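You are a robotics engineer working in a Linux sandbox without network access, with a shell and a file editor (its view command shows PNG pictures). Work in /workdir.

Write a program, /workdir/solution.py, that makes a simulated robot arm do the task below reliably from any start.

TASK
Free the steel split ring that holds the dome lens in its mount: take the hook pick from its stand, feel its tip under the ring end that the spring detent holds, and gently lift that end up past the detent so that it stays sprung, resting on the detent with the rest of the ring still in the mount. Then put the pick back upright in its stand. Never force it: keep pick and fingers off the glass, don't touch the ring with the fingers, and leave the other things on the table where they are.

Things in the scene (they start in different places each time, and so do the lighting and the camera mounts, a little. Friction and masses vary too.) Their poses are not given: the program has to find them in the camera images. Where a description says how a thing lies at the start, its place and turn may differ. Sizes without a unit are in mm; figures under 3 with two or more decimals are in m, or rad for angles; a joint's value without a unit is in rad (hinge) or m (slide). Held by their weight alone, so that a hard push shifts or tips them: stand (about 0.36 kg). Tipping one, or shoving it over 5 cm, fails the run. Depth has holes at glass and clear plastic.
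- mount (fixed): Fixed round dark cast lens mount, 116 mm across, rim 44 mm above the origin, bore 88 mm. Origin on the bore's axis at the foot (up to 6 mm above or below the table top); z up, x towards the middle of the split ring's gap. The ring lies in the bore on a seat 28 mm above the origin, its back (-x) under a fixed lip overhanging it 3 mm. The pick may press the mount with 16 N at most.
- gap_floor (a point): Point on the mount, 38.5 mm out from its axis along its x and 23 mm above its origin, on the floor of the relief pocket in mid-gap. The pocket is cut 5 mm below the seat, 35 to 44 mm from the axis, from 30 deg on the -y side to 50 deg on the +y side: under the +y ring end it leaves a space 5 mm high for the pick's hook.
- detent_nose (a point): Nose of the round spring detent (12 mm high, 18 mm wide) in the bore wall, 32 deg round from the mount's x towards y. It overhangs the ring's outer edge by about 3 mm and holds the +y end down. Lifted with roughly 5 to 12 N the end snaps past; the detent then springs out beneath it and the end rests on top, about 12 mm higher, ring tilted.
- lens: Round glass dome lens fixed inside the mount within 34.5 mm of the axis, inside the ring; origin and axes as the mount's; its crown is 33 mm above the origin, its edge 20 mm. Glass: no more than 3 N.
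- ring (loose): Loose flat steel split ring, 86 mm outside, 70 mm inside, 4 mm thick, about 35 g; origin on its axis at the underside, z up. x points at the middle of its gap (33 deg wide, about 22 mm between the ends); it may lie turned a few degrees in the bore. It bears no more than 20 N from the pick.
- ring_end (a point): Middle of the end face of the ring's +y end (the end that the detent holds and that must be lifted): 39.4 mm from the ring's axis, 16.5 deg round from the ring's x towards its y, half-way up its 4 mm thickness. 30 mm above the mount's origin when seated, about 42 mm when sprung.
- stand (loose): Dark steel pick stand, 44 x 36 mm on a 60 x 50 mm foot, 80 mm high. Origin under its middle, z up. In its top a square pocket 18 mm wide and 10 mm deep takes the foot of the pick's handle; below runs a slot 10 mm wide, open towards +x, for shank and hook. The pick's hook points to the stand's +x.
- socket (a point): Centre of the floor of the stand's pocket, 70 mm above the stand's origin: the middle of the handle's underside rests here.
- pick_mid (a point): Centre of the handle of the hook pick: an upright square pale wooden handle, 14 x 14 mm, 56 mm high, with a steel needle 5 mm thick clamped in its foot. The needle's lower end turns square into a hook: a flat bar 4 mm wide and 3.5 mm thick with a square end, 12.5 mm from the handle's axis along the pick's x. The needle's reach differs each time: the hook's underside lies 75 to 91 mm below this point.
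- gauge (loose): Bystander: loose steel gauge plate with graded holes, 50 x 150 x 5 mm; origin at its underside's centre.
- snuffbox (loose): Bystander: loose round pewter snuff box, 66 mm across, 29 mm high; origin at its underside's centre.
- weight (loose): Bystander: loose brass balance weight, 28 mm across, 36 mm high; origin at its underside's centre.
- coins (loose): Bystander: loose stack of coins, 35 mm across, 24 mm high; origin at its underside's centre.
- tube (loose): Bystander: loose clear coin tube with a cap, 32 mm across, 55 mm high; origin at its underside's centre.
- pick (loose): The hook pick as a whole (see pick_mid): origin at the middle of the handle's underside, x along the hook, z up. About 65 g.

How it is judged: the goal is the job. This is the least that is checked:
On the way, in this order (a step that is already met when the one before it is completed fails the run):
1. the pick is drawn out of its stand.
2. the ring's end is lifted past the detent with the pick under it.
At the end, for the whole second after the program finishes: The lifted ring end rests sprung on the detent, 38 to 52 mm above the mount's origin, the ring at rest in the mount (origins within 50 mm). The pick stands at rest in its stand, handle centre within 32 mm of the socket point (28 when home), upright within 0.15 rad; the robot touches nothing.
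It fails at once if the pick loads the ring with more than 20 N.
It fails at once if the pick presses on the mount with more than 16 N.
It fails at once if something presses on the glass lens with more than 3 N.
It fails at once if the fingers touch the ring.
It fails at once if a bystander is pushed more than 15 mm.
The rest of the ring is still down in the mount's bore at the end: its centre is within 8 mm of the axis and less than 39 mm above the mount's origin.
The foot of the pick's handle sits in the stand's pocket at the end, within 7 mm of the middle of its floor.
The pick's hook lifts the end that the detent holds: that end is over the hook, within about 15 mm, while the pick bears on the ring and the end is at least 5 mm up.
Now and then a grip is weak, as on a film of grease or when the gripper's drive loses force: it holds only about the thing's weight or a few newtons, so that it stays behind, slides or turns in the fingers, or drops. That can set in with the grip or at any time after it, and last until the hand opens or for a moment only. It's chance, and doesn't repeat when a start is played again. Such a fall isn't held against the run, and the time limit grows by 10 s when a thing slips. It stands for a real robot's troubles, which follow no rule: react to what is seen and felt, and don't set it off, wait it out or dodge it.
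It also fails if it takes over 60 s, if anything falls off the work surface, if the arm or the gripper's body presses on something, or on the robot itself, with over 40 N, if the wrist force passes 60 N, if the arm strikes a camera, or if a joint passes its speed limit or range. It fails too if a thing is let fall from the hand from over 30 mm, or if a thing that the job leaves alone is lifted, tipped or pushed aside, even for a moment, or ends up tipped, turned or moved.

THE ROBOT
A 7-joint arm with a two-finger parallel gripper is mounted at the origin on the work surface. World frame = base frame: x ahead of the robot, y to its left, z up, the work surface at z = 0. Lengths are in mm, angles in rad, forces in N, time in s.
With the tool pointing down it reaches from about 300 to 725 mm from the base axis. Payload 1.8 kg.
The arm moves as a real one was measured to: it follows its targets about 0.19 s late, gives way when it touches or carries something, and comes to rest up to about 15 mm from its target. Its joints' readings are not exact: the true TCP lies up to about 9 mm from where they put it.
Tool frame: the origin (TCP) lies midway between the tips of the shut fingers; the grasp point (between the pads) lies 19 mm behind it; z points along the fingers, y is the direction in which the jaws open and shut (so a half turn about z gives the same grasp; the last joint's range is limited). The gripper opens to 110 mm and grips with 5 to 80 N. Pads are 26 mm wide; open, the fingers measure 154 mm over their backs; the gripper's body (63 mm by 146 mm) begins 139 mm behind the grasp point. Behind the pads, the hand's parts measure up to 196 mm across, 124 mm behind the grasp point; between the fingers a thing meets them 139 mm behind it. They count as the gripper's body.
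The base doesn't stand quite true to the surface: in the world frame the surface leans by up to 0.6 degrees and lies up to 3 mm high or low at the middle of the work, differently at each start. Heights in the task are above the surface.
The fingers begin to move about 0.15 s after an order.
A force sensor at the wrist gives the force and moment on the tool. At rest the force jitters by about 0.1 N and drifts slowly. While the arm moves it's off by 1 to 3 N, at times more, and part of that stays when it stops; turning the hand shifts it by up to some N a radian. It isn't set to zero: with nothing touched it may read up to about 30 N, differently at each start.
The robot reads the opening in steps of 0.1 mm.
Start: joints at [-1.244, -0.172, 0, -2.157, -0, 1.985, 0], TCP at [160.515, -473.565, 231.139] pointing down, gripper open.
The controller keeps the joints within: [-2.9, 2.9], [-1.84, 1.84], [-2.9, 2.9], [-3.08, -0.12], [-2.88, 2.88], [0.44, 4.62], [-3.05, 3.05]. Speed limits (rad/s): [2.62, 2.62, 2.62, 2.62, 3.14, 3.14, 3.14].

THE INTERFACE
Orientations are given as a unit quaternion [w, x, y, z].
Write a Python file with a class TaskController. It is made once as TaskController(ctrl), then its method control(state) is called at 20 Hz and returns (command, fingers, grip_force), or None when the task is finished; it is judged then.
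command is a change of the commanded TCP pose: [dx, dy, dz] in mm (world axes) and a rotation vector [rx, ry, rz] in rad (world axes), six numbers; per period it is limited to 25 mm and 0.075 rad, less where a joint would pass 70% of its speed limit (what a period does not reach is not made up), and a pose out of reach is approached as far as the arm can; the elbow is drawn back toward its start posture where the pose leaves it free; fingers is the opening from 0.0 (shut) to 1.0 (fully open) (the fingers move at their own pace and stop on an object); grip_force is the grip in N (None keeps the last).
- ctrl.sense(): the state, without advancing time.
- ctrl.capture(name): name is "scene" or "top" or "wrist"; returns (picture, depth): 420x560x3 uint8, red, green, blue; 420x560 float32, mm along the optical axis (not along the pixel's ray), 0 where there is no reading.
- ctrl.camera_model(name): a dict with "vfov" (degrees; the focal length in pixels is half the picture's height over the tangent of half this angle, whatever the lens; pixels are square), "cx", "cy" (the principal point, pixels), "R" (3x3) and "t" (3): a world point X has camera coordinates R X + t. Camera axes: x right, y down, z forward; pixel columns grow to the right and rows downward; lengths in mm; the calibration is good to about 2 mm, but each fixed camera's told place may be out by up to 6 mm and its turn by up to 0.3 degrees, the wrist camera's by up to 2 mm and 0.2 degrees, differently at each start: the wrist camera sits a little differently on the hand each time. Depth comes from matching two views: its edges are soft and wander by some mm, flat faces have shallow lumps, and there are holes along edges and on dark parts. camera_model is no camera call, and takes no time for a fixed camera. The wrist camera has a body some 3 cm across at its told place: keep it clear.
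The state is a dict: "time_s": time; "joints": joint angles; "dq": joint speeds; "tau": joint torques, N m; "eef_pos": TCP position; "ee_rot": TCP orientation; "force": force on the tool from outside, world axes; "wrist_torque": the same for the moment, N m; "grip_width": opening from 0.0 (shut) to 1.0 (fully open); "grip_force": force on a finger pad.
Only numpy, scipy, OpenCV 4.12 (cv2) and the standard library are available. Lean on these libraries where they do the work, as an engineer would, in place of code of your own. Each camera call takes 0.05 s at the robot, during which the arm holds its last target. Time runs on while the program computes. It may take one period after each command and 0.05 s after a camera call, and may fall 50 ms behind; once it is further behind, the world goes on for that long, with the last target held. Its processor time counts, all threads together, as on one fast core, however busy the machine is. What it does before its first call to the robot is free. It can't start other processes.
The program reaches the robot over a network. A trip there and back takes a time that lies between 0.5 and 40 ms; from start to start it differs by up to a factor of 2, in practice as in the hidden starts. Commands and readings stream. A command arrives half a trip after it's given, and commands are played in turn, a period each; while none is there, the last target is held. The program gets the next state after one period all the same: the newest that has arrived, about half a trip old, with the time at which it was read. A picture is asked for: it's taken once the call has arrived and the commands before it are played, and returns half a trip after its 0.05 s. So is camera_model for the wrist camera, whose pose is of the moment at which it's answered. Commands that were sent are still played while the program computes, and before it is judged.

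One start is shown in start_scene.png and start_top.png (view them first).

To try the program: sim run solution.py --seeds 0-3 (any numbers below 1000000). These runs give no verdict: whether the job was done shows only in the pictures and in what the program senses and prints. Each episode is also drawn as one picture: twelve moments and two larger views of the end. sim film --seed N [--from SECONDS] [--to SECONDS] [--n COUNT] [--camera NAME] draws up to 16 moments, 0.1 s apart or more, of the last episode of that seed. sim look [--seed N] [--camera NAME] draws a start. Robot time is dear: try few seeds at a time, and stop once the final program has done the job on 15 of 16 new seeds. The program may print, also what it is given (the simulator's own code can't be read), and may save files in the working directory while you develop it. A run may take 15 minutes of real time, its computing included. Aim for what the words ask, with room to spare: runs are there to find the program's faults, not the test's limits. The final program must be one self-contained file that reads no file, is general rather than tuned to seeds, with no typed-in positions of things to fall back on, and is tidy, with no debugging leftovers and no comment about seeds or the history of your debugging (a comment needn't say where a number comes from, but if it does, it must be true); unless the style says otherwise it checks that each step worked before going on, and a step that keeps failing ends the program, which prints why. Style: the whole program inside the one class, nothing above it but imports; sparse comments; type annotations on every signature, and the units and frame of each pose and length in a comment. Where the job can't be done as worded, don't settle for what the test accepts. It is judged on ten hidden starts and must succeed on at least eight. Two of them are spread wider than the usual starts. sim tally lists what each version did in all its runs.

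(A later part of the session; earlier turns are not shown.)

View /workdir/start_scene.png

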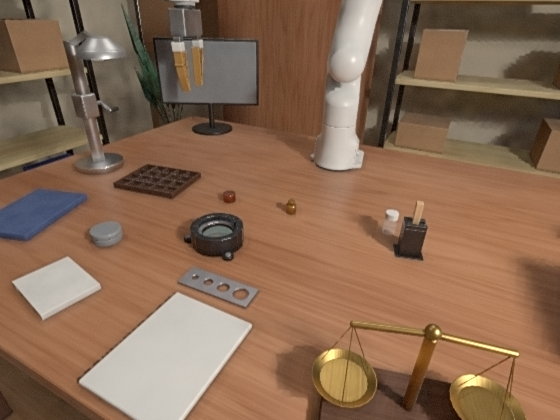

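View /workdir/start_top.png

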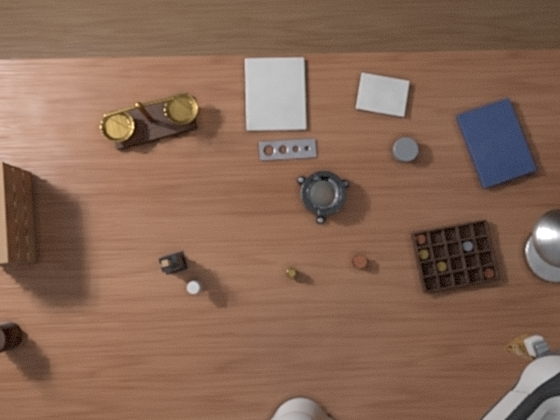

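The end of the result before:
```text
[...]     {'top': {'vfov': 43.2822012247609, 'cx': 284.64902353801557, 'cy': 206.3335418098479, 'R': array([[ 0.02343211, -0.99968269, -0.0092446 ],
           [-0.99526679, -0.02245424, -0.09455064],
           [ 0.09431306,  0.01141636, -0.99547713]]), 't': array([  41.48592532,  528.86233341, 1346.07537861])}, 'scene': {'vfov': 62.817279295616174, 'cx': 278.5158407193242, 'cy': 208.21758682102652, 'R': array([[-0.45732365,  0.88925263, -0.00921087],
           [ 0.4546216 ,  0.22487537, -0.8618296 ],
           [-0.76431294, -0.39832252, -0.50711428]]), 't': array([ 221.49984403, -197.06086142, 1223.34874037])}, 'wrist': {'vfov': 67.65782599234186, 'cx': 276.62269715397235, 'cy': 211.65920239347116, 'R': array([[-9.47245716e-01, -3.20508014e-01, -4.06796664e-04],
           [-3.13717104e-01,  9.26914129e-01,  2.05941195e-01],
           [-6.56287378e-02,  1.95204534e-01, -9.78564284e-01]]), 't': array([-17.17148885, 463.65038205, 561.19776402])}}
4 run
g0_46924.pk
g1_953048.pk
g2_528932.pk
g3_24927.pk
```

```bash
cd /workdir; cat > u.py <<'E'
import numpy as np, cv2, pickle, glob
from scipy.spatial.transform import Rotation as Rot
np.set_printoptions(precision=3,suppress=True,linewidth=160)
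def cloud(d,m):
    f=210/np.tan(np.radians(m['vfov'])/2)
    v,u=np.mgrid[:420,:560]
    P=np.stack([(u-m['cx'])/f*d,(v-m['cy'])/f*d,d],-1)
    return (P-m['t'])@m['R']
def hm(P,d,lo,hi):
    h=np.clip((P[...,2]-lo)/(hi-lo),0,1); im=cv2.applyColorMap((h*255).astype('u1'),cv2.COLORMAP_TURBO); im[d==0]=0; return im
def q2R(q): return Rot.from_quat([*q[1:],q[0]]).as_matrix()
E
cat > a.py <<'E'
from u import *
rows=[]
for f in sorted(glob.glob('d/g*')):
    o=pickle.load(open(f,'rb')); r=[]
    for n in('top','scene'):
        (im,d),m=o[n]; P=cloud(d,m); r+= [hm(P,d,-15,130)]
    rows.append(np.hstack(r))
    (im,d),m=o['wrist']; st=o['st']; R=q2R(st['ee_rot'])
    print(R.T@(-m['R'].T@m['t']-st['eef_pos']), '\n',(m['R']@R).T, R)
cv2.imwrite('pics/a.png',np.vstack(rows[:3]))
E
python3 a.py
```

View /workdir/pics/a.png

```text
[  69.126   17.815 -221.54 ] 
 [[-0.001 -0.978 -0.208]
 [ 1.    -0.001 -0.001]
 [ 0.    -0.208  0.978]] [[ 0.321 -0.947  0.001]
 [-0.947 -0.321 -0.002]
 [ 0.002  0.    -1.   ]]
[  69.123   17.814 -221.55 ] 
 [[-0.001 -0.978 -0.208]
 [ 1.    -0.001 -0.001]
 [ 0.    -0.208  0.978]] [[ 0.321 -0.947  0.001]
 [-0.947 -0.321 -0.002]
 [ 0.002  0.    -1.   ]]
[  69.116   17.826 -221.543] 
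 [[-0.001 -0.978 -0.208]
 [ 1.    -0.001 -0.001]
 [ 0.    -0.208  0.978]] [[ 0.321 -0.947  0.001]
 [-0.947 -0.321 -0.002]
 [ 0.002  0.    -1.   ]]
[  69.121   17.814 -221.544] 
 [[-0.001 -0.978 -0.208]
 [ 1.    -0.001 -0.001]
 [ 0.    -0.208  0.978]] [[ 0.321 -0.947  0.001]
 [-0.947 -0.321 -0.002]
 [ 0.002  0.    -1.   ]]
```

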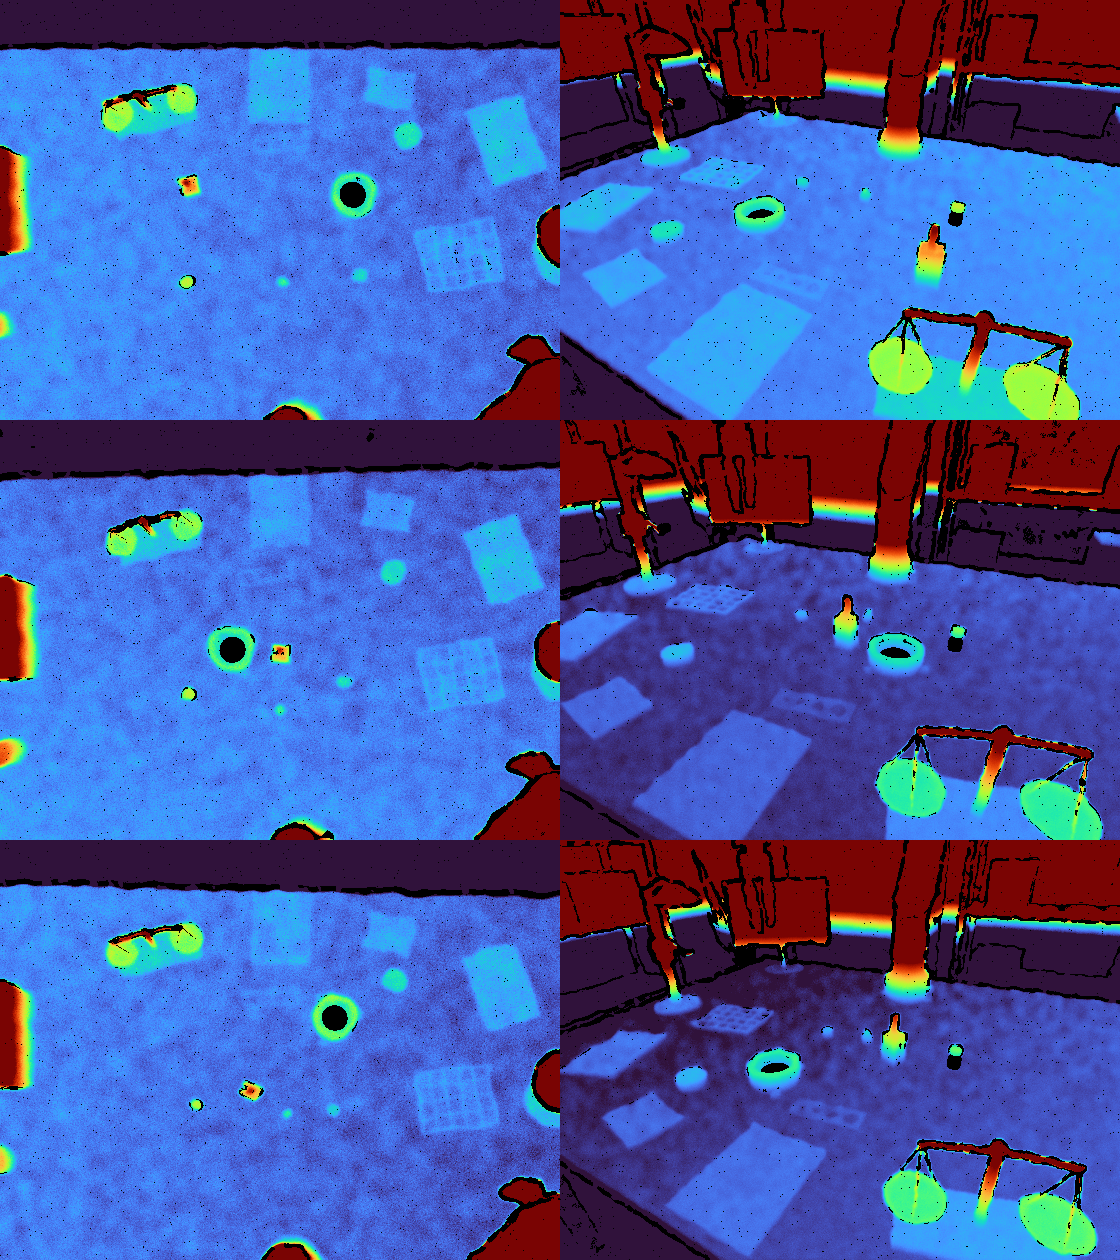

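```bash
cd /workdir; cat > ex1.py <<'E'
import numpy as np, pickle, os, cv2
from scipy.spatial.transform import Rotation as Rot
from scipy import ndimage as ndi
def cloud(d,m):
    f=210/np.tan(np.radians(m['vfov'])/2)
    v,u=np.mgrid[:420,:560]
    P=np.stack([(u-m['cx'])/f*d,(v-m['cy'])/f*d,d],-1)
    return (P-m['t'])@m['R']
def down(yaw): return Rot.from_euler('z',yaw)*Rot.from_euler('x',np.pi)
def coarse(d,m):
    P=cloud(d,m); r=np.hypot(P[...,0],P[...,1]); ok=(d>0)&(r>280)&(r<780)&(P[...,0]>200)
    Q=P[ok&(abs(P[...,2])<20)][::7]
    for t in(8,5,4):
        c=np.linalg.lstsq(np.c_[Q[:,:2],np.ones(len(Q))],Q[:,2],rcond=None)[0]; Q=Q[abs(Q[:,:2]@c[:2]+c[2]-Q[:,2])<t]
    h=P[...,2]-P[...,:2]@c[:2]-c[2]
    lab,n=ndi.label(ndi.binary_closing(ok&(h>22),iterations=1)); M=S=None
    for i in range(1,n+1):
        k=(lab==i)&ok
        if k.sum()<40: continue
        xy=P[k][:,:2]; (cx,cy),rad=cv2.minEnclosingCircle(xy.astype('f4')); top=np.percentile(h[k],97)
        print(i,k.sum(),round(cx),round(cy),round(rad),round(top))
        if 50<rad<72 and top<60: M=np.array([cx,cy])
        if rad<45 and 85<top<140: S=np.median(xy[h[k]>65],0)
    return M,S
class TaskController:
    def __init__(s, ctrl): s.c=ctrl; s.g=s.run(); s.log=[]; s.pics=[]; s.p=None; s.f=1.0; s.gf=40; s.tag=''
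    def control(s, st):
        s.st=st; s.pos=st['eef_pos']; q=st['ee_rot']; s.rot=Rot.from_quat([*q[1:],q[0]])
        if s.p is None: s.p=s.pos.copy(); s.r=s.rot
        try: p,r=next(s.g)
        except StopIteration:
            pickle.dump((s.log,s.pics),open('d/e%d.pk'%round(abs(s.log[0][0]['force'][0])*10),'wb')); print(round(abs(s.log[0][0]['force'][0])*10)); return None
        c=np.r_[p-s.p,(r*s.r.inv()).as_rotvec()]; s.p=p.copy(); s.r=r
        s.log.append((st,p.copy(),r.as_quat(),s.tag))
        return c,s.f,s.gf
    def move(s,p,yaw,T):
        p0=s.p.copy(); y0=s.yaw; n=int(T*20)
        for i in range(1,n+1):
            u=i/n; u=u*u*(3-2*u); yield p0+(np.array(p)-p0)*u, down(y0+(yaw-y0)*u)
        s.yaw=yaw
    def hold(s,T):
        for i in range(int(T*20)): yield s.p,s.r
    def snap(s,n):
        a=s.c.capture('wrist'); s.pics.append((n,a,s.c.camera_model('wrist'),s.st))
    def run(s):
        _,d=s.c.capture('top'); M,S=coarse(d,s.c.camera_model('top')); print(M,S)
        x=s.rot.as_matrix()[:,0]; s.yaw=np.arctan2(x[1],x[0])
        yield from s.move([S[0]-30,S[1],200],0,2.2); yield from s.hold(.7); s.snap('S')
        yield from s.move([S[0],S[1],150],0,.8); yield from s.hold(.7); s.snap('S')
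        yield from s.move([S[0],S[1],150],1.5,1.6); yield from s.hold(.7); s.snap('S')
        yield from s.move([M[0],M[1],160],0,1.6); yield from s.hold(.7); s.snap('M')
        yield from s.move([M[0]-20,M[1],100],0,.8); yield from s.hold(.7); s.snap('M')
        s.tag='fine'
        for ax in range(3):
            for sg in(1,-1):
                for i in range(30):
                    p=s.p.copy(); p[ax]+=sg*.3; yield p,s.r
                yield from s.hold(.5)
E
sim run ex1.py --seeds 0; ls d
```

```text
seed 0: ran (24.2 s)
  peaks (forces smoothed over 0.04 s; joint_speed as a share of its limit): {'wrist_N': 1.83, 'joint_speed': 0.44}
  printed:
    1 154 721 -285 28 33
    2 1023 579 -149 60 43
    3 348 602 272 33 113
    4 963 429 -562 107 378
    14 56 375 -160 13 29
    16 127 361 275 18 59
    19 48 360 34 11 35
    22 190 258 729 29 68
    29 3265 214 -365 118 641
    [ 579.13677979 -149.42681885] [596.01697396 259.17076703]
    58
seed 0 drawn, picture: /workdir/pics/film_5_0.png
1 run
e58.pk
g0_46924.pk
g1_953048.pk
g2_528932.pk
g3_24927.pk
```

```bash
cd /workdir; cat > a.py <<'E'
from u import *
log,pics=pickle.load(open('d/e58.pk','rb'))
rows=[]
for n,(im,d),m,st in pics:
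    P=cloud(d,m); rows.append(np.hstack([im[...,::-1],hm(P,d,-10,130 if n=='S' else 55)]))
cv2.imwrite('pics/a.png',np.vstack(rows[:3]));cv2.imwrite('pics/b.png',np.vstack(rows[3:]))
n,(im,d),m,st=pics[-1]
cv2.imwrite('pics/c.png',cv2.resize(im[100:320,150:370,::-1],None,fx=5,fy=5,interpolation=cv2.INTER_CUBIC))
for i,(st,p,r,tag) in enumerate(log):
    if i%(3 if tag else 6)==0:
        q=st['ee_rot']; e=(Rot.from_quat([*q[1:],q[0]])*Rot.from_quat(r).inv()).as_rotvec()
        print('%.2f'%st['time_s'],p.round(1),(st['eef_pos']-p).round(2),(e*1000).round(1),(st['force']-log[0][0]['force']).round(2))
E
python3 a.py
```

View /workdir/pics/a.png

View /workdir/pics/b.png

View /workdir/pics/c.png

```text
0.00 [ 161.4 -472.9  231.9] [-0.62 -1.12  0.05] [-1.9 -0.6 -1.9] [0. 0. 0.]
0.36 [ 188.3 -424.3  229.8] [-23.7  -47.79   1.78] [ -1.4   0.5 -75.7] [-1.29 -0.76  0.56]
0.66 [ 246.  -319.9  225.3] [ -42.9  -102.8     0.93] [   7.4   12.6 -145.8] [-1.52 -0.99 -0.08]
0.96 [ 322.2 -182.   219.2] [ -45.73 -125.22    4.99] [   6.1    9.  -173. ] [-1.87 -1.27 -0.16]
1.26 [404.6 -32.9 212.7] [ -57.75 -133.9     7.2 ] [  -7.9    3.8 -185.5] [-1.86  0.28 -0.19]
1.56 [480.8 105.  206.7] [ -81.52 -140.49    8.03] [ -26.3    0.7 -176.4] [-3.41  0.23 -0.04]
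1.86 [538.5 209.4 202.2] [ -76.42 -118.06   11.72] [ -24.   -20.3 -134.8] [-1.81 -1.02 -0.27]
2.16 [565.4 258.1 200. ] [-49.29 -71.5   10.38] [-10.4 -21.5 -54.3] [-3.08 -0.1  -0.21]
2.46 [566.  259.2 200. ] [-19.24 -28.94   0.01] [ 20.9 -14.6   4.2] [-2.47 -0.43 -0.54]
2.76 [566.  259.2 200. ] [-14.54 -29.85  -2.11] [18.6 -9.8  0.5] [-3.   -1.24 -0.23]
3.12 [568.8 259.2 195.4] [-15.61 -30.35   2.  ] [ 10.4 -12.7   0.6] [-2.83 -1.06 -0.28]
3.42 [583.8 259.2 170.3] [-30.21 -33.43  22.96] [ 3.5 -8.2 -3.4] [-3.46 -1.34  0.61]
3.73 [595.7 259.2 150.6] [-35.23 -35.12  19.45] [ 4.6 10.1 -9.7] [-3.66 -1.43  0.03]
4.03 [596.  259.2 150. ] [-25.95 -34.3   -0.14] [  6.3  18.5 -13.4] [-2.96 -0.94 -0.46]
4.33 [596.  259.2 150. ] [-22.49 -33.77   0.63] [  0.4  12.2 -12.6] [-3.16 -1.19 -0.17]
4.69 [596.  259.2 150. ] [-21.03 -35.63   0.15] [ -8.7   8.6 -49.2] [-3.28 -1.33 -0.  ]
4.99 [596.  259.2 150. ] [-20.47 -36.37  -0.07] [ -13.3    6.  -221.2] [-2.77 -1.59  0.1 ]
5.29 [596.  259.2 150. ] [-20.32 -36.33  -0.  ] [ -14.1    4.7 -336.3] [-3.16 -2.49 -0.21]
5.59 [596.  259.2 150. ] [-20.26 -36.32   0.08] [ -14.     4.5 -355.2] [-4.06 -2.96  0.29]
5.89 [596.  259.2 150. ] [-20.26 -36.32   0.07] [ -13.8    5.  -273.9] [-2.99 -4.92  0.46]
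6.19 [596.  259.2 150. ] [-20.26 -36.32   0.07] [-13.3   6.2 -95.6] [-2.45 -5.17 -0.02]
6.49 [596.  259.2 150. ] [-20.2  -36.64  -0.12] [-14.4   6.5 -17.9] [-2.29 -4.92 -0.11]
6.79 [596.  259.2 150. ] [-19.96 -37.31  -0.68] [-18.1   6.1 -10.6] [-2.22 -4.85  0.05]
7.16 [594.9 232.4 150.7] [-18.51 -11.02  -1.68] [-17.6   7.7  85.5] [-2.44 -3.9   0.47]
7.46 [591.4 147.5 152.7] [-8.09 39.17 -3.83] [-14.3  14.2 274.8] [-2.44 -2.44  0.14]
7.76 [586.8  35.7 155.5] [-3.14 53.67 -3.87] [-17.   19.6 357.4] [-3.24 -3.07  0.62]
8.06 [582.4 -70.6 158.1] [-8.01 41.21 -1.62] [-16.1  21.8 338.3] [-3.41 -2.91 -0.58]
8.36 [ 579.6 -139.3  159.8] [-18.86   9.98  -1.12] [-12.8  19.  222.2] [-3.74 -4.36 -0.12]
8.66 [ 579.1 -149.4  160. ] [-25.06 -33.04   3.09] [-12.6   6.4  50. ] [-3.39 -3.46 -0.34]
8.96 [ 579.1 -149.4  160. ] [-22.73 -34.76   1.87] [-12.5   6.3  19.5] [-3.08 -1.6  -0.01]
9.26 [ 578.9 -149.4  159.3] [-21.58 -32.6    2.28] [-10.2   5.8  17.5] [-3.28 -1.51  0.1 ]
9.62 [ 571.  -149.4  135.6] [-14.19 -32.99  24.43] [-7.5  7.6 16. ] [-2.58 -1.29  0.88]
9.93 [ 561.  -149.4  105.5] [ -8.94 -34.31  29.76] [-7.3 10.8 12. ] [-2.84 -1.14 -0.13]
10.22 [ 559.1 -149.4  100. ] [-17.57 -33.86   4.72] [-5.6 17.7  7.7] [-3.76 -1.04 -0.64]
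10.53 [ 559.1 -149.4  100. ] [-18.7  -33.13   1.51] [-3.7 17.4  7.6] [-3.03 -1.3   0.06]
10.82 [ 559.4 -149.4  100. ] [-18.74 -32.66   1.43] [-1.9 16.6  7.8] [-3.07 -1.49  0.2 ]
11.04 [ 560.3 -149.4  100. ] [-19.55 -32.47   1.38] [-0.9 16.2  7.7] [-3.11 -1.27  0.2 ]
11.19 [ 561.2 -149.4  100. ] [-20.27 -32.18   1.36] [-0.3 15.8  8. ] [-3.22 -1.24  0.1 ]
11.34 [ 562.1 -149.4  100. ] [-20.9  -31.74   1.34] [ 0.4 15.3  8.6] [-3.2  -1.21 -0.14]
11.49 [ 563.  -149.4  100. ] [-21.53 -31.32   1.34] [ 1.  14.7  9.1] [-3.27 -1.32 -0.06]
11.64 [ 563.9 -149.4  100. ] [-22.2  -30.95   1.34] [ 1.6 14.2  9.6] [-3.35 -1.46  0.27]
11.79 [ 564.8 -149.4  100. ] [-22.87 -30.6    1.34] [ 2.1 13.7 10. ] [-2.92 -1.37 -0.26]
11.94 [ 565.7 -149.4  100. ] [-23.52 -30.23   1.36] [ 2.7 13.2 10.5] [-2.88 -1.16  0.01]
12.09 [ 566.6 -149.4  100. ] [-24.07 -29.92   1.5 ] [ 3.1 12.6 11. ] [-2.75 -1.29  0.06]
12.24 [ 567.5 -149.4  100. ] [-24.29 -29.71   1.97] [ 3.3 11.4 11.4] [-3.01 -1.23 -0.16]
12.39 [ 568.1 -149.4  100. ] [-24.1  -29.56   2.55] [ 3.4 10.  11.9] [-3.15 -1.19  0.03]
12.54 [ 568.1 -149.4  100. ] [-23.34 -29.44   2.99] [ 3.5  8.7 12.3] [-3.01 -1.24  0.05]
12.69 [ 568.1 -149.4  100. ] [-22.95 -29.34   3.04] [ 3.8  8.3 12.6] [-3.06 -1.29 -0.03]
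12.84 [ 568.1 -149.4  100. ] [-22.89 -29.29   2.92] [ 4.3  8.3 12.5] [-2.95 -1.24  0.16]
12.99 [ 567.2 -149.4  100. ] [-21.98 -29.23   2.86] [ 4.7  8.3 12.4] [-2.91 -1.33  0.23]
13.14 [ 566.3 -149.4  100. ] [-21.1  -29.23   2.85] [ 5.1  8.2 12.3] [-2.81 -1.28  0.11]
13.29 [ 565.4 -149.4  100. ] [-20.25 -29.39   2.84] [ 5.4  8.1 11.9] [-3.1  -1.27  0.02]
13.44 [ 564.5 -149.4  100. ] [-19.43 -29.62   2.83] [ 5.7  8.  11.3] [-3.26 -1.17  0.04]
13.59 [ 563.6 -149.4  100. ] [-18.58 -29.81   2.83] [ 5.9  7.9 10.9] [-3.13 -1.24 -0.01]
13.74 [ 562.7 -149.4  100. ] [-17.75 -29.98   2.82] [ 6.2  7.9 10.4] [-3.   -1.35  0.05]
13.89 [ 561.8 -149.4  100. ] [-16.92 -30.18   2.81] [ 6.5  7.8 10. ] [-3.01 -1.17 -0.11]
14.04 [ 560.9 -149.4  100. ] [-16.07 -30.37   2.8 ] [6.7 7.7 9.5] [-3.17 -1.05  0.08]
14.19 [ 560.  -149.4  100. ] [-15.25 -30.56   2.8 ] [6.9 7.6 9.1] [-3.13 -1.32  0.13]
14.34 [ 559.1 -149.4  100. ] [-14.42 -30.77   2.79] [7.1 7.6 8.6] [-3.26 -1.26  0.09]
14.49 [ 559.1 -149.4  100. ] [-14.62 -30.93   2.67] [7.4 7.8 8.2] [-3.05 -1.2   0.12]
14.64 [ 559.1 -149.4  100. ] [-14.98 -30.95   2.4 ] [7.8 8.3 7.8] [-3.17 -1.51 -0.12]
14.79 [ 559.1 -149.4  100. ] [-15.03 -30.88   2.33] [8.1 8.4 7.8] [-3.14 -1.37 -0.03]
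14.94 [ 559.1 -148.8  100. ] [-15.01 -31.38   2.31] [8.3 8.3 7.9] [-3.17 -1.5  -0.01]
15.09 [ 559.1 -147.9  100. ] [-14.97 -32.12   2.31] [8.5 8.3 8.1] [-3.24 -1.27  0.17]
15.24 [ 559.1 -147.   100. ] [-14.88 -32.32   2.2 ] [8.8 8.5 9.2] [-2.89 -1.26  0.02]
15.39 [ 559.1 -146.1  100. ] [-14.79 -32.24   2.01] [ 9.2  8.8 10.4] [-3.1  -1.57  0.03]
15.54 [ 559.1 -145.2  100. ] [-14.71 -32.19   1.83] [ 9.6  9.1 10.7] [-3.19 -1.53  0.07]
15.69 [ 559.1 -144.3  100. ] [-14.64 -32.17   1.64] [10.   9.4 10.7] [-2.96 -1.48 -0.12]
15.84 [ 559.1 -143.4  100. ] [-14.55 -32.17   1.48] [10.3  9.7 10.6] [-2.99 -1.21 -0.12]
15.99 [ 559.1 -142.5  100. ] [-14.49 -32.18   1.31] [10.7 10.  10.5] [-3.2  -1.27  0.14]
16.14 [ 559.1 -141.6  100. ] [-14.42 -32.2    1.14] [11.1 10.3 10.4] [-2.93 -1.23  0.07]
16.29 [ 559.1 -140.7  100. ] [-14.34 -32.23   0.99] [11.4 10.6 10.3] [-3.11 -1.45  0.14]
16.44 [ 559.1 -140.4  100. ] [-14.3  -31.67   0.81] [11.8 10.9 10.1] [-3.34 -1.56  0.03]
16.59 [ 559.1 -140.4  100. ] [-14.23 -30.96   0.68] [12.  11.2 10.1] [-3.09 -1.42 -0.06]
16.74 [ 559.1 -140.4  100. ] [-14.23 -30.78   0.64] [12.1 11.2 10.1] [-3.02 -1.4   0.08]
16.89 [ 559.1 -140.7  100. ] [-14.23 -30.46   0.62] [12.1 11.3 10.1] [-2.96 -1.38 -0.04]
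17.04 [ 559.1 -141.6  100. ] [-14.23 -29.56   0.63] [12.1 11.3 10. ] [-3.28 -1.44  0.19]
17.19 [ 559.1 -142.5  100. ] [-14.27 -28.81   0.63] [12.1 11.2  9.8] [-3.   -1.31  0.07]
17.34 [ 559.1 -143.4  100. ] [-14.46 -28.51   0.63] [12.1 11.2  8.6] [-2.96 -1.38 -0.07]
17.49 [ 559.1 -144.3  100. ] [-14.73 -28.43   0.62] [12.1 11.3  7.2] [-3.06 -1.57 -0.16]
17.64 [ 559.1 -145.2  100. ] [-14.96 -28.29   0.63] [12.1 11.2  5.8] [-2.99 -1.4  -0.29]
17.79 [ 559.1 -146.1  100. ] [-15.19 -28.1    0.63] [12.1 11.2  4.5] [-3.23 -1.28 -0.09]
17.94 [ 559.1 -147.   100. ] [-15.43 -27.91   0.62] [12.1 11.2  3.2] [-3.09 -1.17  0.07]
18.09 [ 559.1 -147.9  100. ] [-15.65 -27.72   0.63] [12.1 11.2  1.9] [-3.15 -1.25  0.3 ]
18.24 [ 559.1 -148.8  100. ] [-15.89 -27.54   0.63] [12.2 11.2  0.5] [-3.13 -1.4  -0.21]
18.39 [ 559.1 -149.4  100. ] [-16.12 -27.66   0.62] [12.2 11.2 -0.8] [-2.94 -1.42  0.22]
18.54 [ 559.1 -149.4  100. ] [-16.35 -28.37   0.63] [12.2 11.2 -2.1] [-2.97 -1.29  0.35]
18.69 [ 559.1 -149.4  100. ] [-16.45 -28.69   0.63] [12.2 11.2 -2.7] [-3.07 -1.28  0.1 ]
18.84 [ 559.1 -149.4  100. ] [-16.45 -28.7    0.64] [12.2 11.2 -2.7] [-3.12 -1.27 -0.11]
18.99 [ 559.1 -149.4  100.9] [-16.46 -28.72  -0.27] [12.2 11.2 -2.7] [-3.05 -1.34  0.09]
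19.14 [ 559.1 -149.4  101.8] [-16.45 -28.71  -1.16] [12.2 11.1 -2.7] [-3.13 -1.29  0.01]
19.29 [ 559.1 -149.4  102.7] [-16.45 -28.71  -2.06] [12.2 11.2 -2.7] [-3.08 -1.41 -0.02]
19.44 [ 559.1 -149.4  103.6] [-16.46 -28.75  -2.95] [12.2 11.2 -2.8] [-3.01 -1.13  0.08]
19.59 [ 559.1 -149.4  104.5] [-16.46 -28.76  -3.82] [12.1 11.1 -2.8] [-3.01 -1.14  0.03]
19.74 [ 559.1 -149.4  105.4] [-16.25 -28.86  -4.19] [11.9 10.2 -2.9] [-3.18 -1.25  0.16]
19.89 [ 559.1 -149.4  106.3] [-15.93 -28.98  -4.25] [11.4  8.8 -2.9] [-3.13 -1.2   0.15]
20.04 [ 559.1 -149.4  107.2] [-15.6  -29.1   -4.25] [11.   7.3 -2.9] [-3.12 -1.13  0.28]
20.19 [ 559.1 -149.4  108.1] [-15.29 -29.2   -4.32] [10.5  5.9 -2.9] [-2.9  -1.14  0.22]
20.34 [ 559.1 -149.4  109. ] [-14.98 -29.3   -4.43] [10.2  4.6 -3. ] [-2.9  -1.39  0.09]
20.49 [ 559.1 -149.4  109. ] [-14.69 -29.36  -3.67] [ 9.8  3.3 -2.9] [-3.11 -1.3  -0.15]
20.64 [ 559.1 -149.4  109. ] [-14.47 -29.43  -3.09] [ 9.5  2.3 -2.9] [-2.74 -1.51 -0.03]
20.79 [ 559.1 -149.4  109. ] [-14.43 -29.43  -2.98] [ 9.5  2.2 -2.9] [-2.79 -1.35 -0.2 ]
20.94 [ 559.1 -149.4  108.4] [-14.42 -29.43  -2.38] [ 9.5  2.1 -2.9] [-2.79 -1.33 -0.05]
21.09 [ 559.1 -149.4  107.5] [-14.41 -29.42  -1.48] [ 9.6  2.1 -2.9] [-2.73 -1.23 -0.05]
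21.24 [ 559.1 -149.4  106.6] [-14.42 -29.42  -0.58] [ 9.6  2.1 -2.9] [-2.91 -1.24 -0.09]
21.39 [ 559.1 -149.4  105.7] [-14.43 -29.44   0.32] [ 9.6  2.1 -2.9] [-2.86 -1.23  0.02]
21.54 [ 559.1 -149.4  104.8] [-14.43 -29.43   1.21] [ 9.6  2.1 -3. ] [-2.86 -1.23 -0.05]
21.69 [ 559.1 -149.4  103.9] [-14.43 -29.43   2.11] [ 9.6  2.1 -2.9] [-2.86 -1.1   0.08]
21.84 [ 559.1 -149.4  103. ] [-14.41 -29.43   3.03] [ 9.7  2.1 -3. ] [-2.74 -1.14 -0.02]
21.99 [ 559.1 -149.4  102.1] [-14.42 -29.44   3.93] [ 9.7  2.1 -3. ] [-2.73 -1.2  -0.02]
22.14 [ 559.1 -149.4  101.2] [-14.45 -29.45   4.8 ] [ 9.7  2.1 -3. ] [-2.64 -1.1   0.06]
22.29 [ 559.1 -149.4  100.3] [-14.82 -29.33   5.38] [10.   2.8 -3. ] [-2.9  -1.19 -0.14]
22.44 [ 559.1 -149.4  100. ] [-15.44 -29.15   5.14] [10.3  4.  -3.1] [-2.86 -0.97 -0.02]
22.59 [ 559.1 -149.4  100. ] [-15.99 -28.97   4.66] [10.7  5.  -3.1] [-2.91 -1.13  0.31]
22.74 [ 559.1 -149.4  100. ] [-16.14 -28.92   4.53] [10.8  5.3 -3.1] [-2.84 -1.3   0.11]
```

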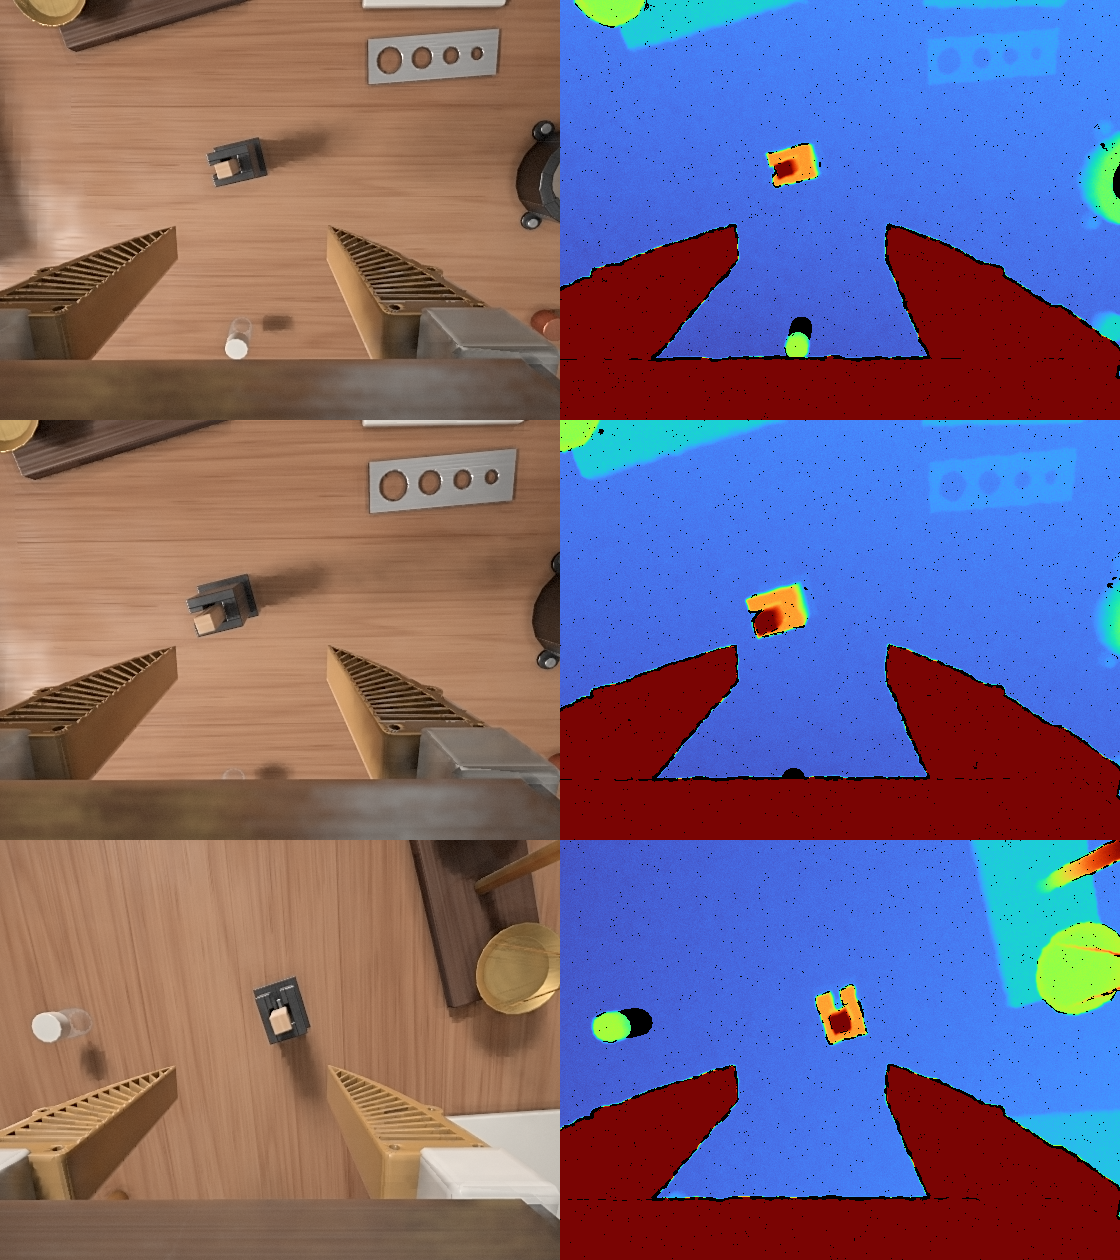

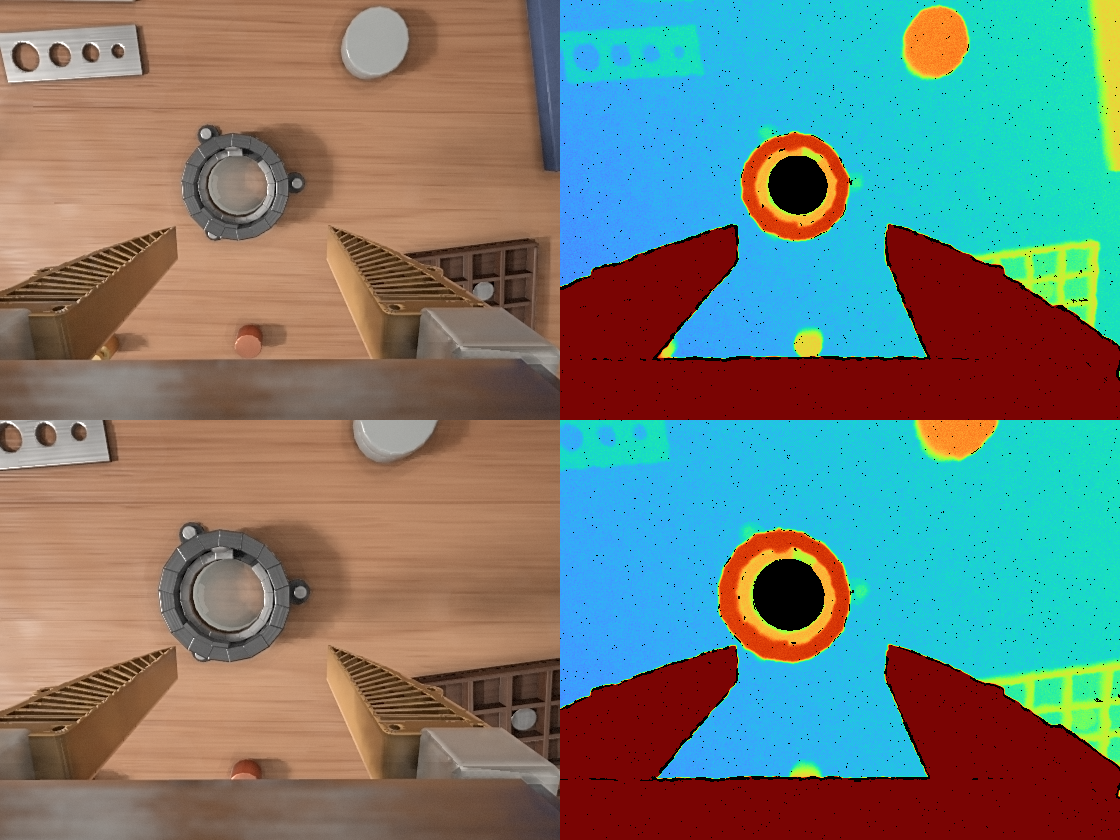

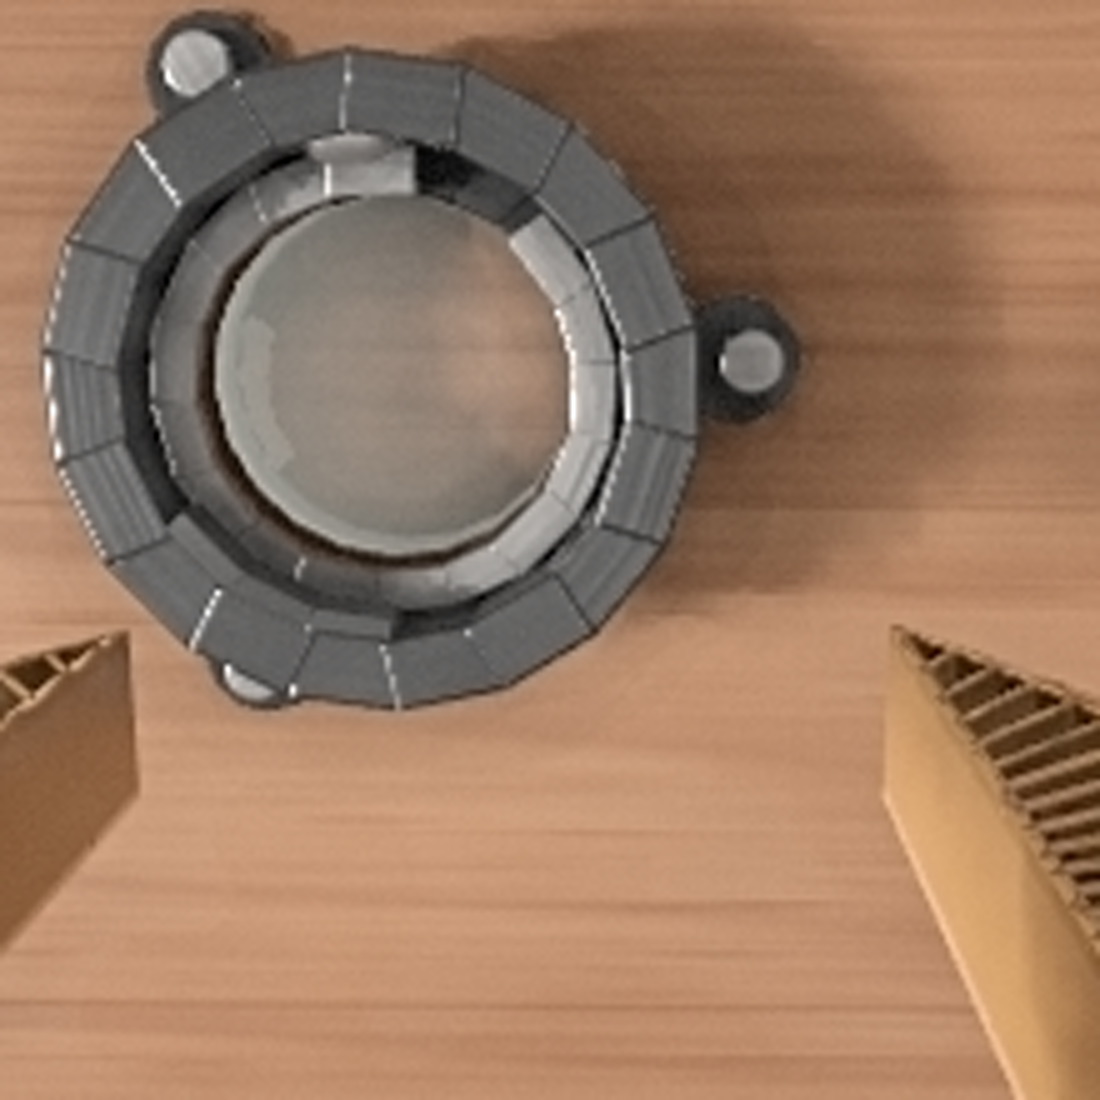

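```bash
cd /workdir; cat >> u.py <<'E'
DH=[(0,333,0),(0,0,-1),(0,316,1),(82.5,0,1),(-82.5,384,-1),(0,0,1),(88,0,1)]
def fk(q,L=107):
    T=np.eye(4); ax=[];o=[]
    for (a,d,al),t in zip(DH,q):
        ca,sa=(1,0) if al==0 else (0,al); c,s=np.cos(t),np.sin(t)
        T=T@np.array([[c,-s,0,a],[s*ca,c*ca,-sa,-d*sa],[s*sa,c*sa,ca,d*ca],[0,0,0,1]]); ax.append(T[:3,2]);o.append(T[:3,3])
    return T,np.array(ax),np.array(o)
def jac(q,p):
    T,ax,o=fk(q); return np.vstack([np.cross(ax,p-o).T,ax.T])
def plot(series,fn,W=1400,H=170):
    ims=[]
    for name,t,Y in series:
        Y=np.array(Y,float).reshape(len(t),-1); im=np.full((H,W,3),255,'u1'); lo,hi=np.nanmin(Y),np.nanmax(Y); hi+=1e-9
        for s in range(int(t[0])+1,int(t[-1])+1):
            x=int((s-t[0])/(t[-1]-t[0])*(W-1)); cv2.line(im,(x,0),(x,H),(225,225,225)); cv2.putText(im,str(s),(x,H-3),0,.35,(90,90,90))
        if lo<0<hi: y=int(H-5-(0-lo)/(hi-lo)*(H-10)); cv2.line(im,(0,y),(W,y),(170,170,170))
        for k in range(Y.shape[1]):
            pts=np.c_[(t-t[0])/(t[-1]-t[0])*(W-1),H-5-(Y[:,k]-lo)/(hi-lo)*(H-10)]
            cv2.polylines(im,[(pts*16).astype('i4')],False,[(0,0,220),(0,160,0),(220,0,0),(0,0,0),(200,0,200),(0,160,200),(160,160,0)][k],1,cv2.LINE_AA,4)
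        cv2.putText(im,f'{name} [{lo:.2f},{hi:.2f}]',(5,14),0,.5,(0,0,0)); im[-1]=0; ims.append(im)
    cv2.imwrite(fn,np.vstack(ims))
E
cat > a.py <<'E'
from u import *
log,pics=pickle.load(open('d/e58.pk','rb'))
for k in(0,50,200):
    st=log[k][0];T,_,_=fk(st['joints']); print(T[:3,:3].T@(st['eef_pos']-T[:3,3]), Rot.from_matrix(T[:3,:3].T@q2R(st['ee_rot'])).as_rotvec())
for n,(im,d),m,st in pics:
    P=cloud(d,m); Q=P[(d>0)&(abs(P[...,2])<20)][::5]
    for t in(6,3,2,1.5):
        c=np.linalg.lstsq(np.c_[Q[:,:2]-[580,0],np.ones(len(Q))],Q[:,2],rcond=None)[0]; r=(Q[:,:2]-[580,0])@c[:2]+c[2]-Q[:,2]; Q=Q[abs(r)<t]
    print(np.degrees(c[:2]),c[2],r.std())
L=[l for l in log if l[0]['time_s']>9.3]
t=np.array([l[0]['time_s'] for l in L]); q=np.array([l[0]['joints'] for l in L]); E=[]
for st,p,r,_ in L:
    e=np.r_[p-[15,30,0]-st['eef_pos'],Rot.from_matrix(Rot.from_quat(r).as_matrix()@q2R(st['ee_rot']).T).as_rotvec()]
    E.append(np.linalg.pinv(jac(st['joints'],st['eef_pos']))@e)
E=np.array(E); k=t>10.6
plot([(f'j{j+1}',t[k],np.c_[q[k,j]-q[k,j][0],q[k,j]-q[k,j][0]+E[k,j]]*1000) for j in range(7)],'pics/a.png')
E
python3 a.py
```

View /workdir/pics/a.png

```text
[ -0.   -0.  348.3] [ 0. -0.  0.]
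[  0.   -0.  348.3] [ 0. -0.  0.]
[  0.   -0.  348.3] [0. 0. 0.]
[ 1.148 -0.4  ] 11.081349445272092 0.7954886311998095
[ 1.132 -0.352] 10.665185019571027 0.7666919798164687
[ 0.963 -0.486] 11.3416466482439 0.7621527449980331
[ 0.297 -0.744] 4.739207406826741 0.7721153689948034
[ 0.301 -0.659] 4.813867603486939 0.7317463609865601
```

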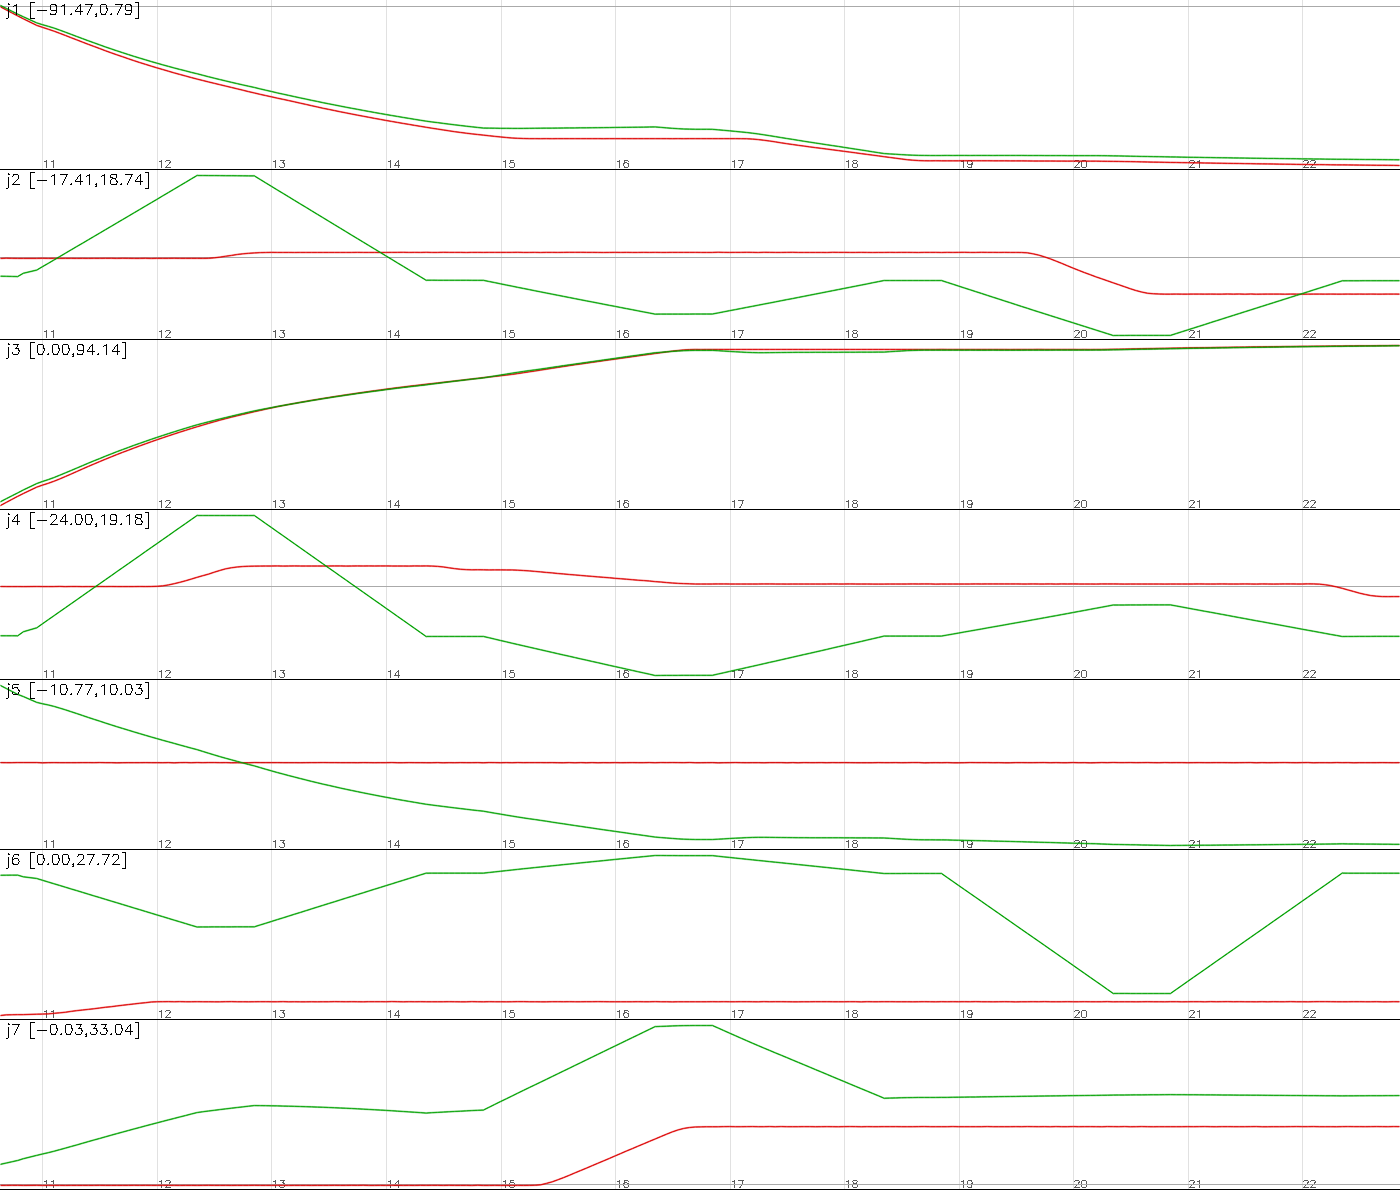

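```bash
cd /workdir; cat > ex2.py <<'E'
import numpy as np, pickle
exec(open('ex1.py').read().replace('class TaskController','class Base'))
DH=[(0,333,0),(0,0,-1),(0,316,1),(82.5,0,1),(-82.5,384,-1),(0,0,1),(88,0,1)]
def jac(q,p):
    T=np.eye(4); ax=[];o=[]
    for (a,d,al),t in zip(DH,q):
        ca,sa=(1,0) if al==0 else (0,al); c,s=np.cos(t),np.sin(t)
        T=T@np.array([[c,-s,0,a],[s*ca,c*ca,-sa,-d*sa],[s*sa,c*sa,ca,d*ca],[0,0,0,1]]); ax.append(T[:3,2]);o.append(T[:3,3])
    ax=np.array(ax); return np.vstack([np.cross(ax,p-np.array(o)).T,ax.T])
class TaskController(Base):
    def run(s):
        _,d=s.c.capture('top'); M,S=coarse(d,s.c.camera_model('top')); print(M,S)
        x=s.rot.as_matrix()[:,0]; s.yaw=np.arctan2(x[1],x[0])
        yield from s.move([S[0]-10,S[1],170],0,2.4); yield from s.hold(.5); s.snap('S')
        yield from s.move([M[0]-20,M[1],160],0,1.2); 
        yield from s.move([M[0]-20,M[1],120],0,.6); yield from s.hold(.5); s.snap('M')
        s.tag='fine'
        J=jac(s.st['joints'],s.pos); p0=s.p.copy(); r0=s.r
        w=np.array([1,1,1,-1,1,1,1.])*np.array([.6,.7,.6,1,1.2,1.2,1.2])
        seq=[]
        for a,b,n in[(0,30,24),(30,30,6),(30,-30,48),(-30,-30,8),(-5,-5,8),(10,10,10),(28,28,10),(-25,-25,12),(0,0,6)]:
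            seq+=list(np.linspace(a,b,n))
        for v in seq:
            e=J@(w*v*1e-3); yield p0+e[:3]*np.array([1,1,1]),Rot.from_rotvec(e[3:])*r0
E
sed -i 's/c=np.r_\[p-s.p,(r\*s.r.inv()).as_rotvec()\]; s.p=p.copy(); s.r=r/dp=p-s.p; dr=(r*s.r.inv()).as_rotvec(); k=min(1,24\/(np.linalg.norm(dp)+1e-9),.07\/(np.linalg.norm(dr)+1e-9)); c=np.r_[dp,dr]*k; s.p=p=s.p+c[:3]; s.r=r=Rot.from_rotvec(c[3:])*s.r/' ex1.py
python3 - <<'E'
a=open('ex2.py').read().replace("exec(open('ex1.py').read().replace('class TaskController','class Base'))",open('ex1.py').read().replace('class TaskController','class Base'))
open('ex2.py','w').write(a)
E
sim run ex2.py --seeds 2-3; ls d
```

```text
seed 2: stopped at 4.43 s: the arm or the gripper's body pressed on something with over 40 N (gripper body/arm wrist3 on lamp_c8) (4.43 s)
  peaks (forces smoothed over 0.04 s; joint_speed as a share of its limit): {'wrist_N': 30.04, 'joint_speed': 0.37}
  printed:
    1 197 726 -257 29 34
    2 1182 632 -103 65 49
    3 951 469 -526 73 384
    6 266 439 113 29 113
    7 459 410 -640 61 43
    10 88 399 254 16 59
    12 48 392 -99 12 28
    19 269 254 724 32 75
    25 628 237 -443 31 407
    34 2725 204 -426 174 648
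    [ 409.75       -640.34106445] [433.03947484 109.88862728]
seed 3: ran (13.3 s)
  peaks (forces smoothed over 0.04 s; joint_speed as a share of its limit): {'wrist_N': 4.41, 'joint_speed': 0.6}
  printed:
    1 109 726 -279 28 34
    2 342 466 -523 72 372
    3 1165 402 200 65 50
    6 284 411 -121 33 111
    7 192 409 -625 39 67
    8 117 394 315 19 58
    10 45 390 55 11 34
    15 71 343 -154 15 29
    18 679 243 729 39 94
    20 2744 202 -435 173 648
    [402.46224976 199.71740723] [249.61060103 715.30386603]
    53
seed 2 drawn, picture: /workdir/pics/film_7_2.png
seed 3 drawn, picture: /workdir/pics/film_7_3.png
2 run
e53.pk
e58.pk
g0_46924.pk
g1_953048.pk
g2_528932.pk
g3_24927.pk
```

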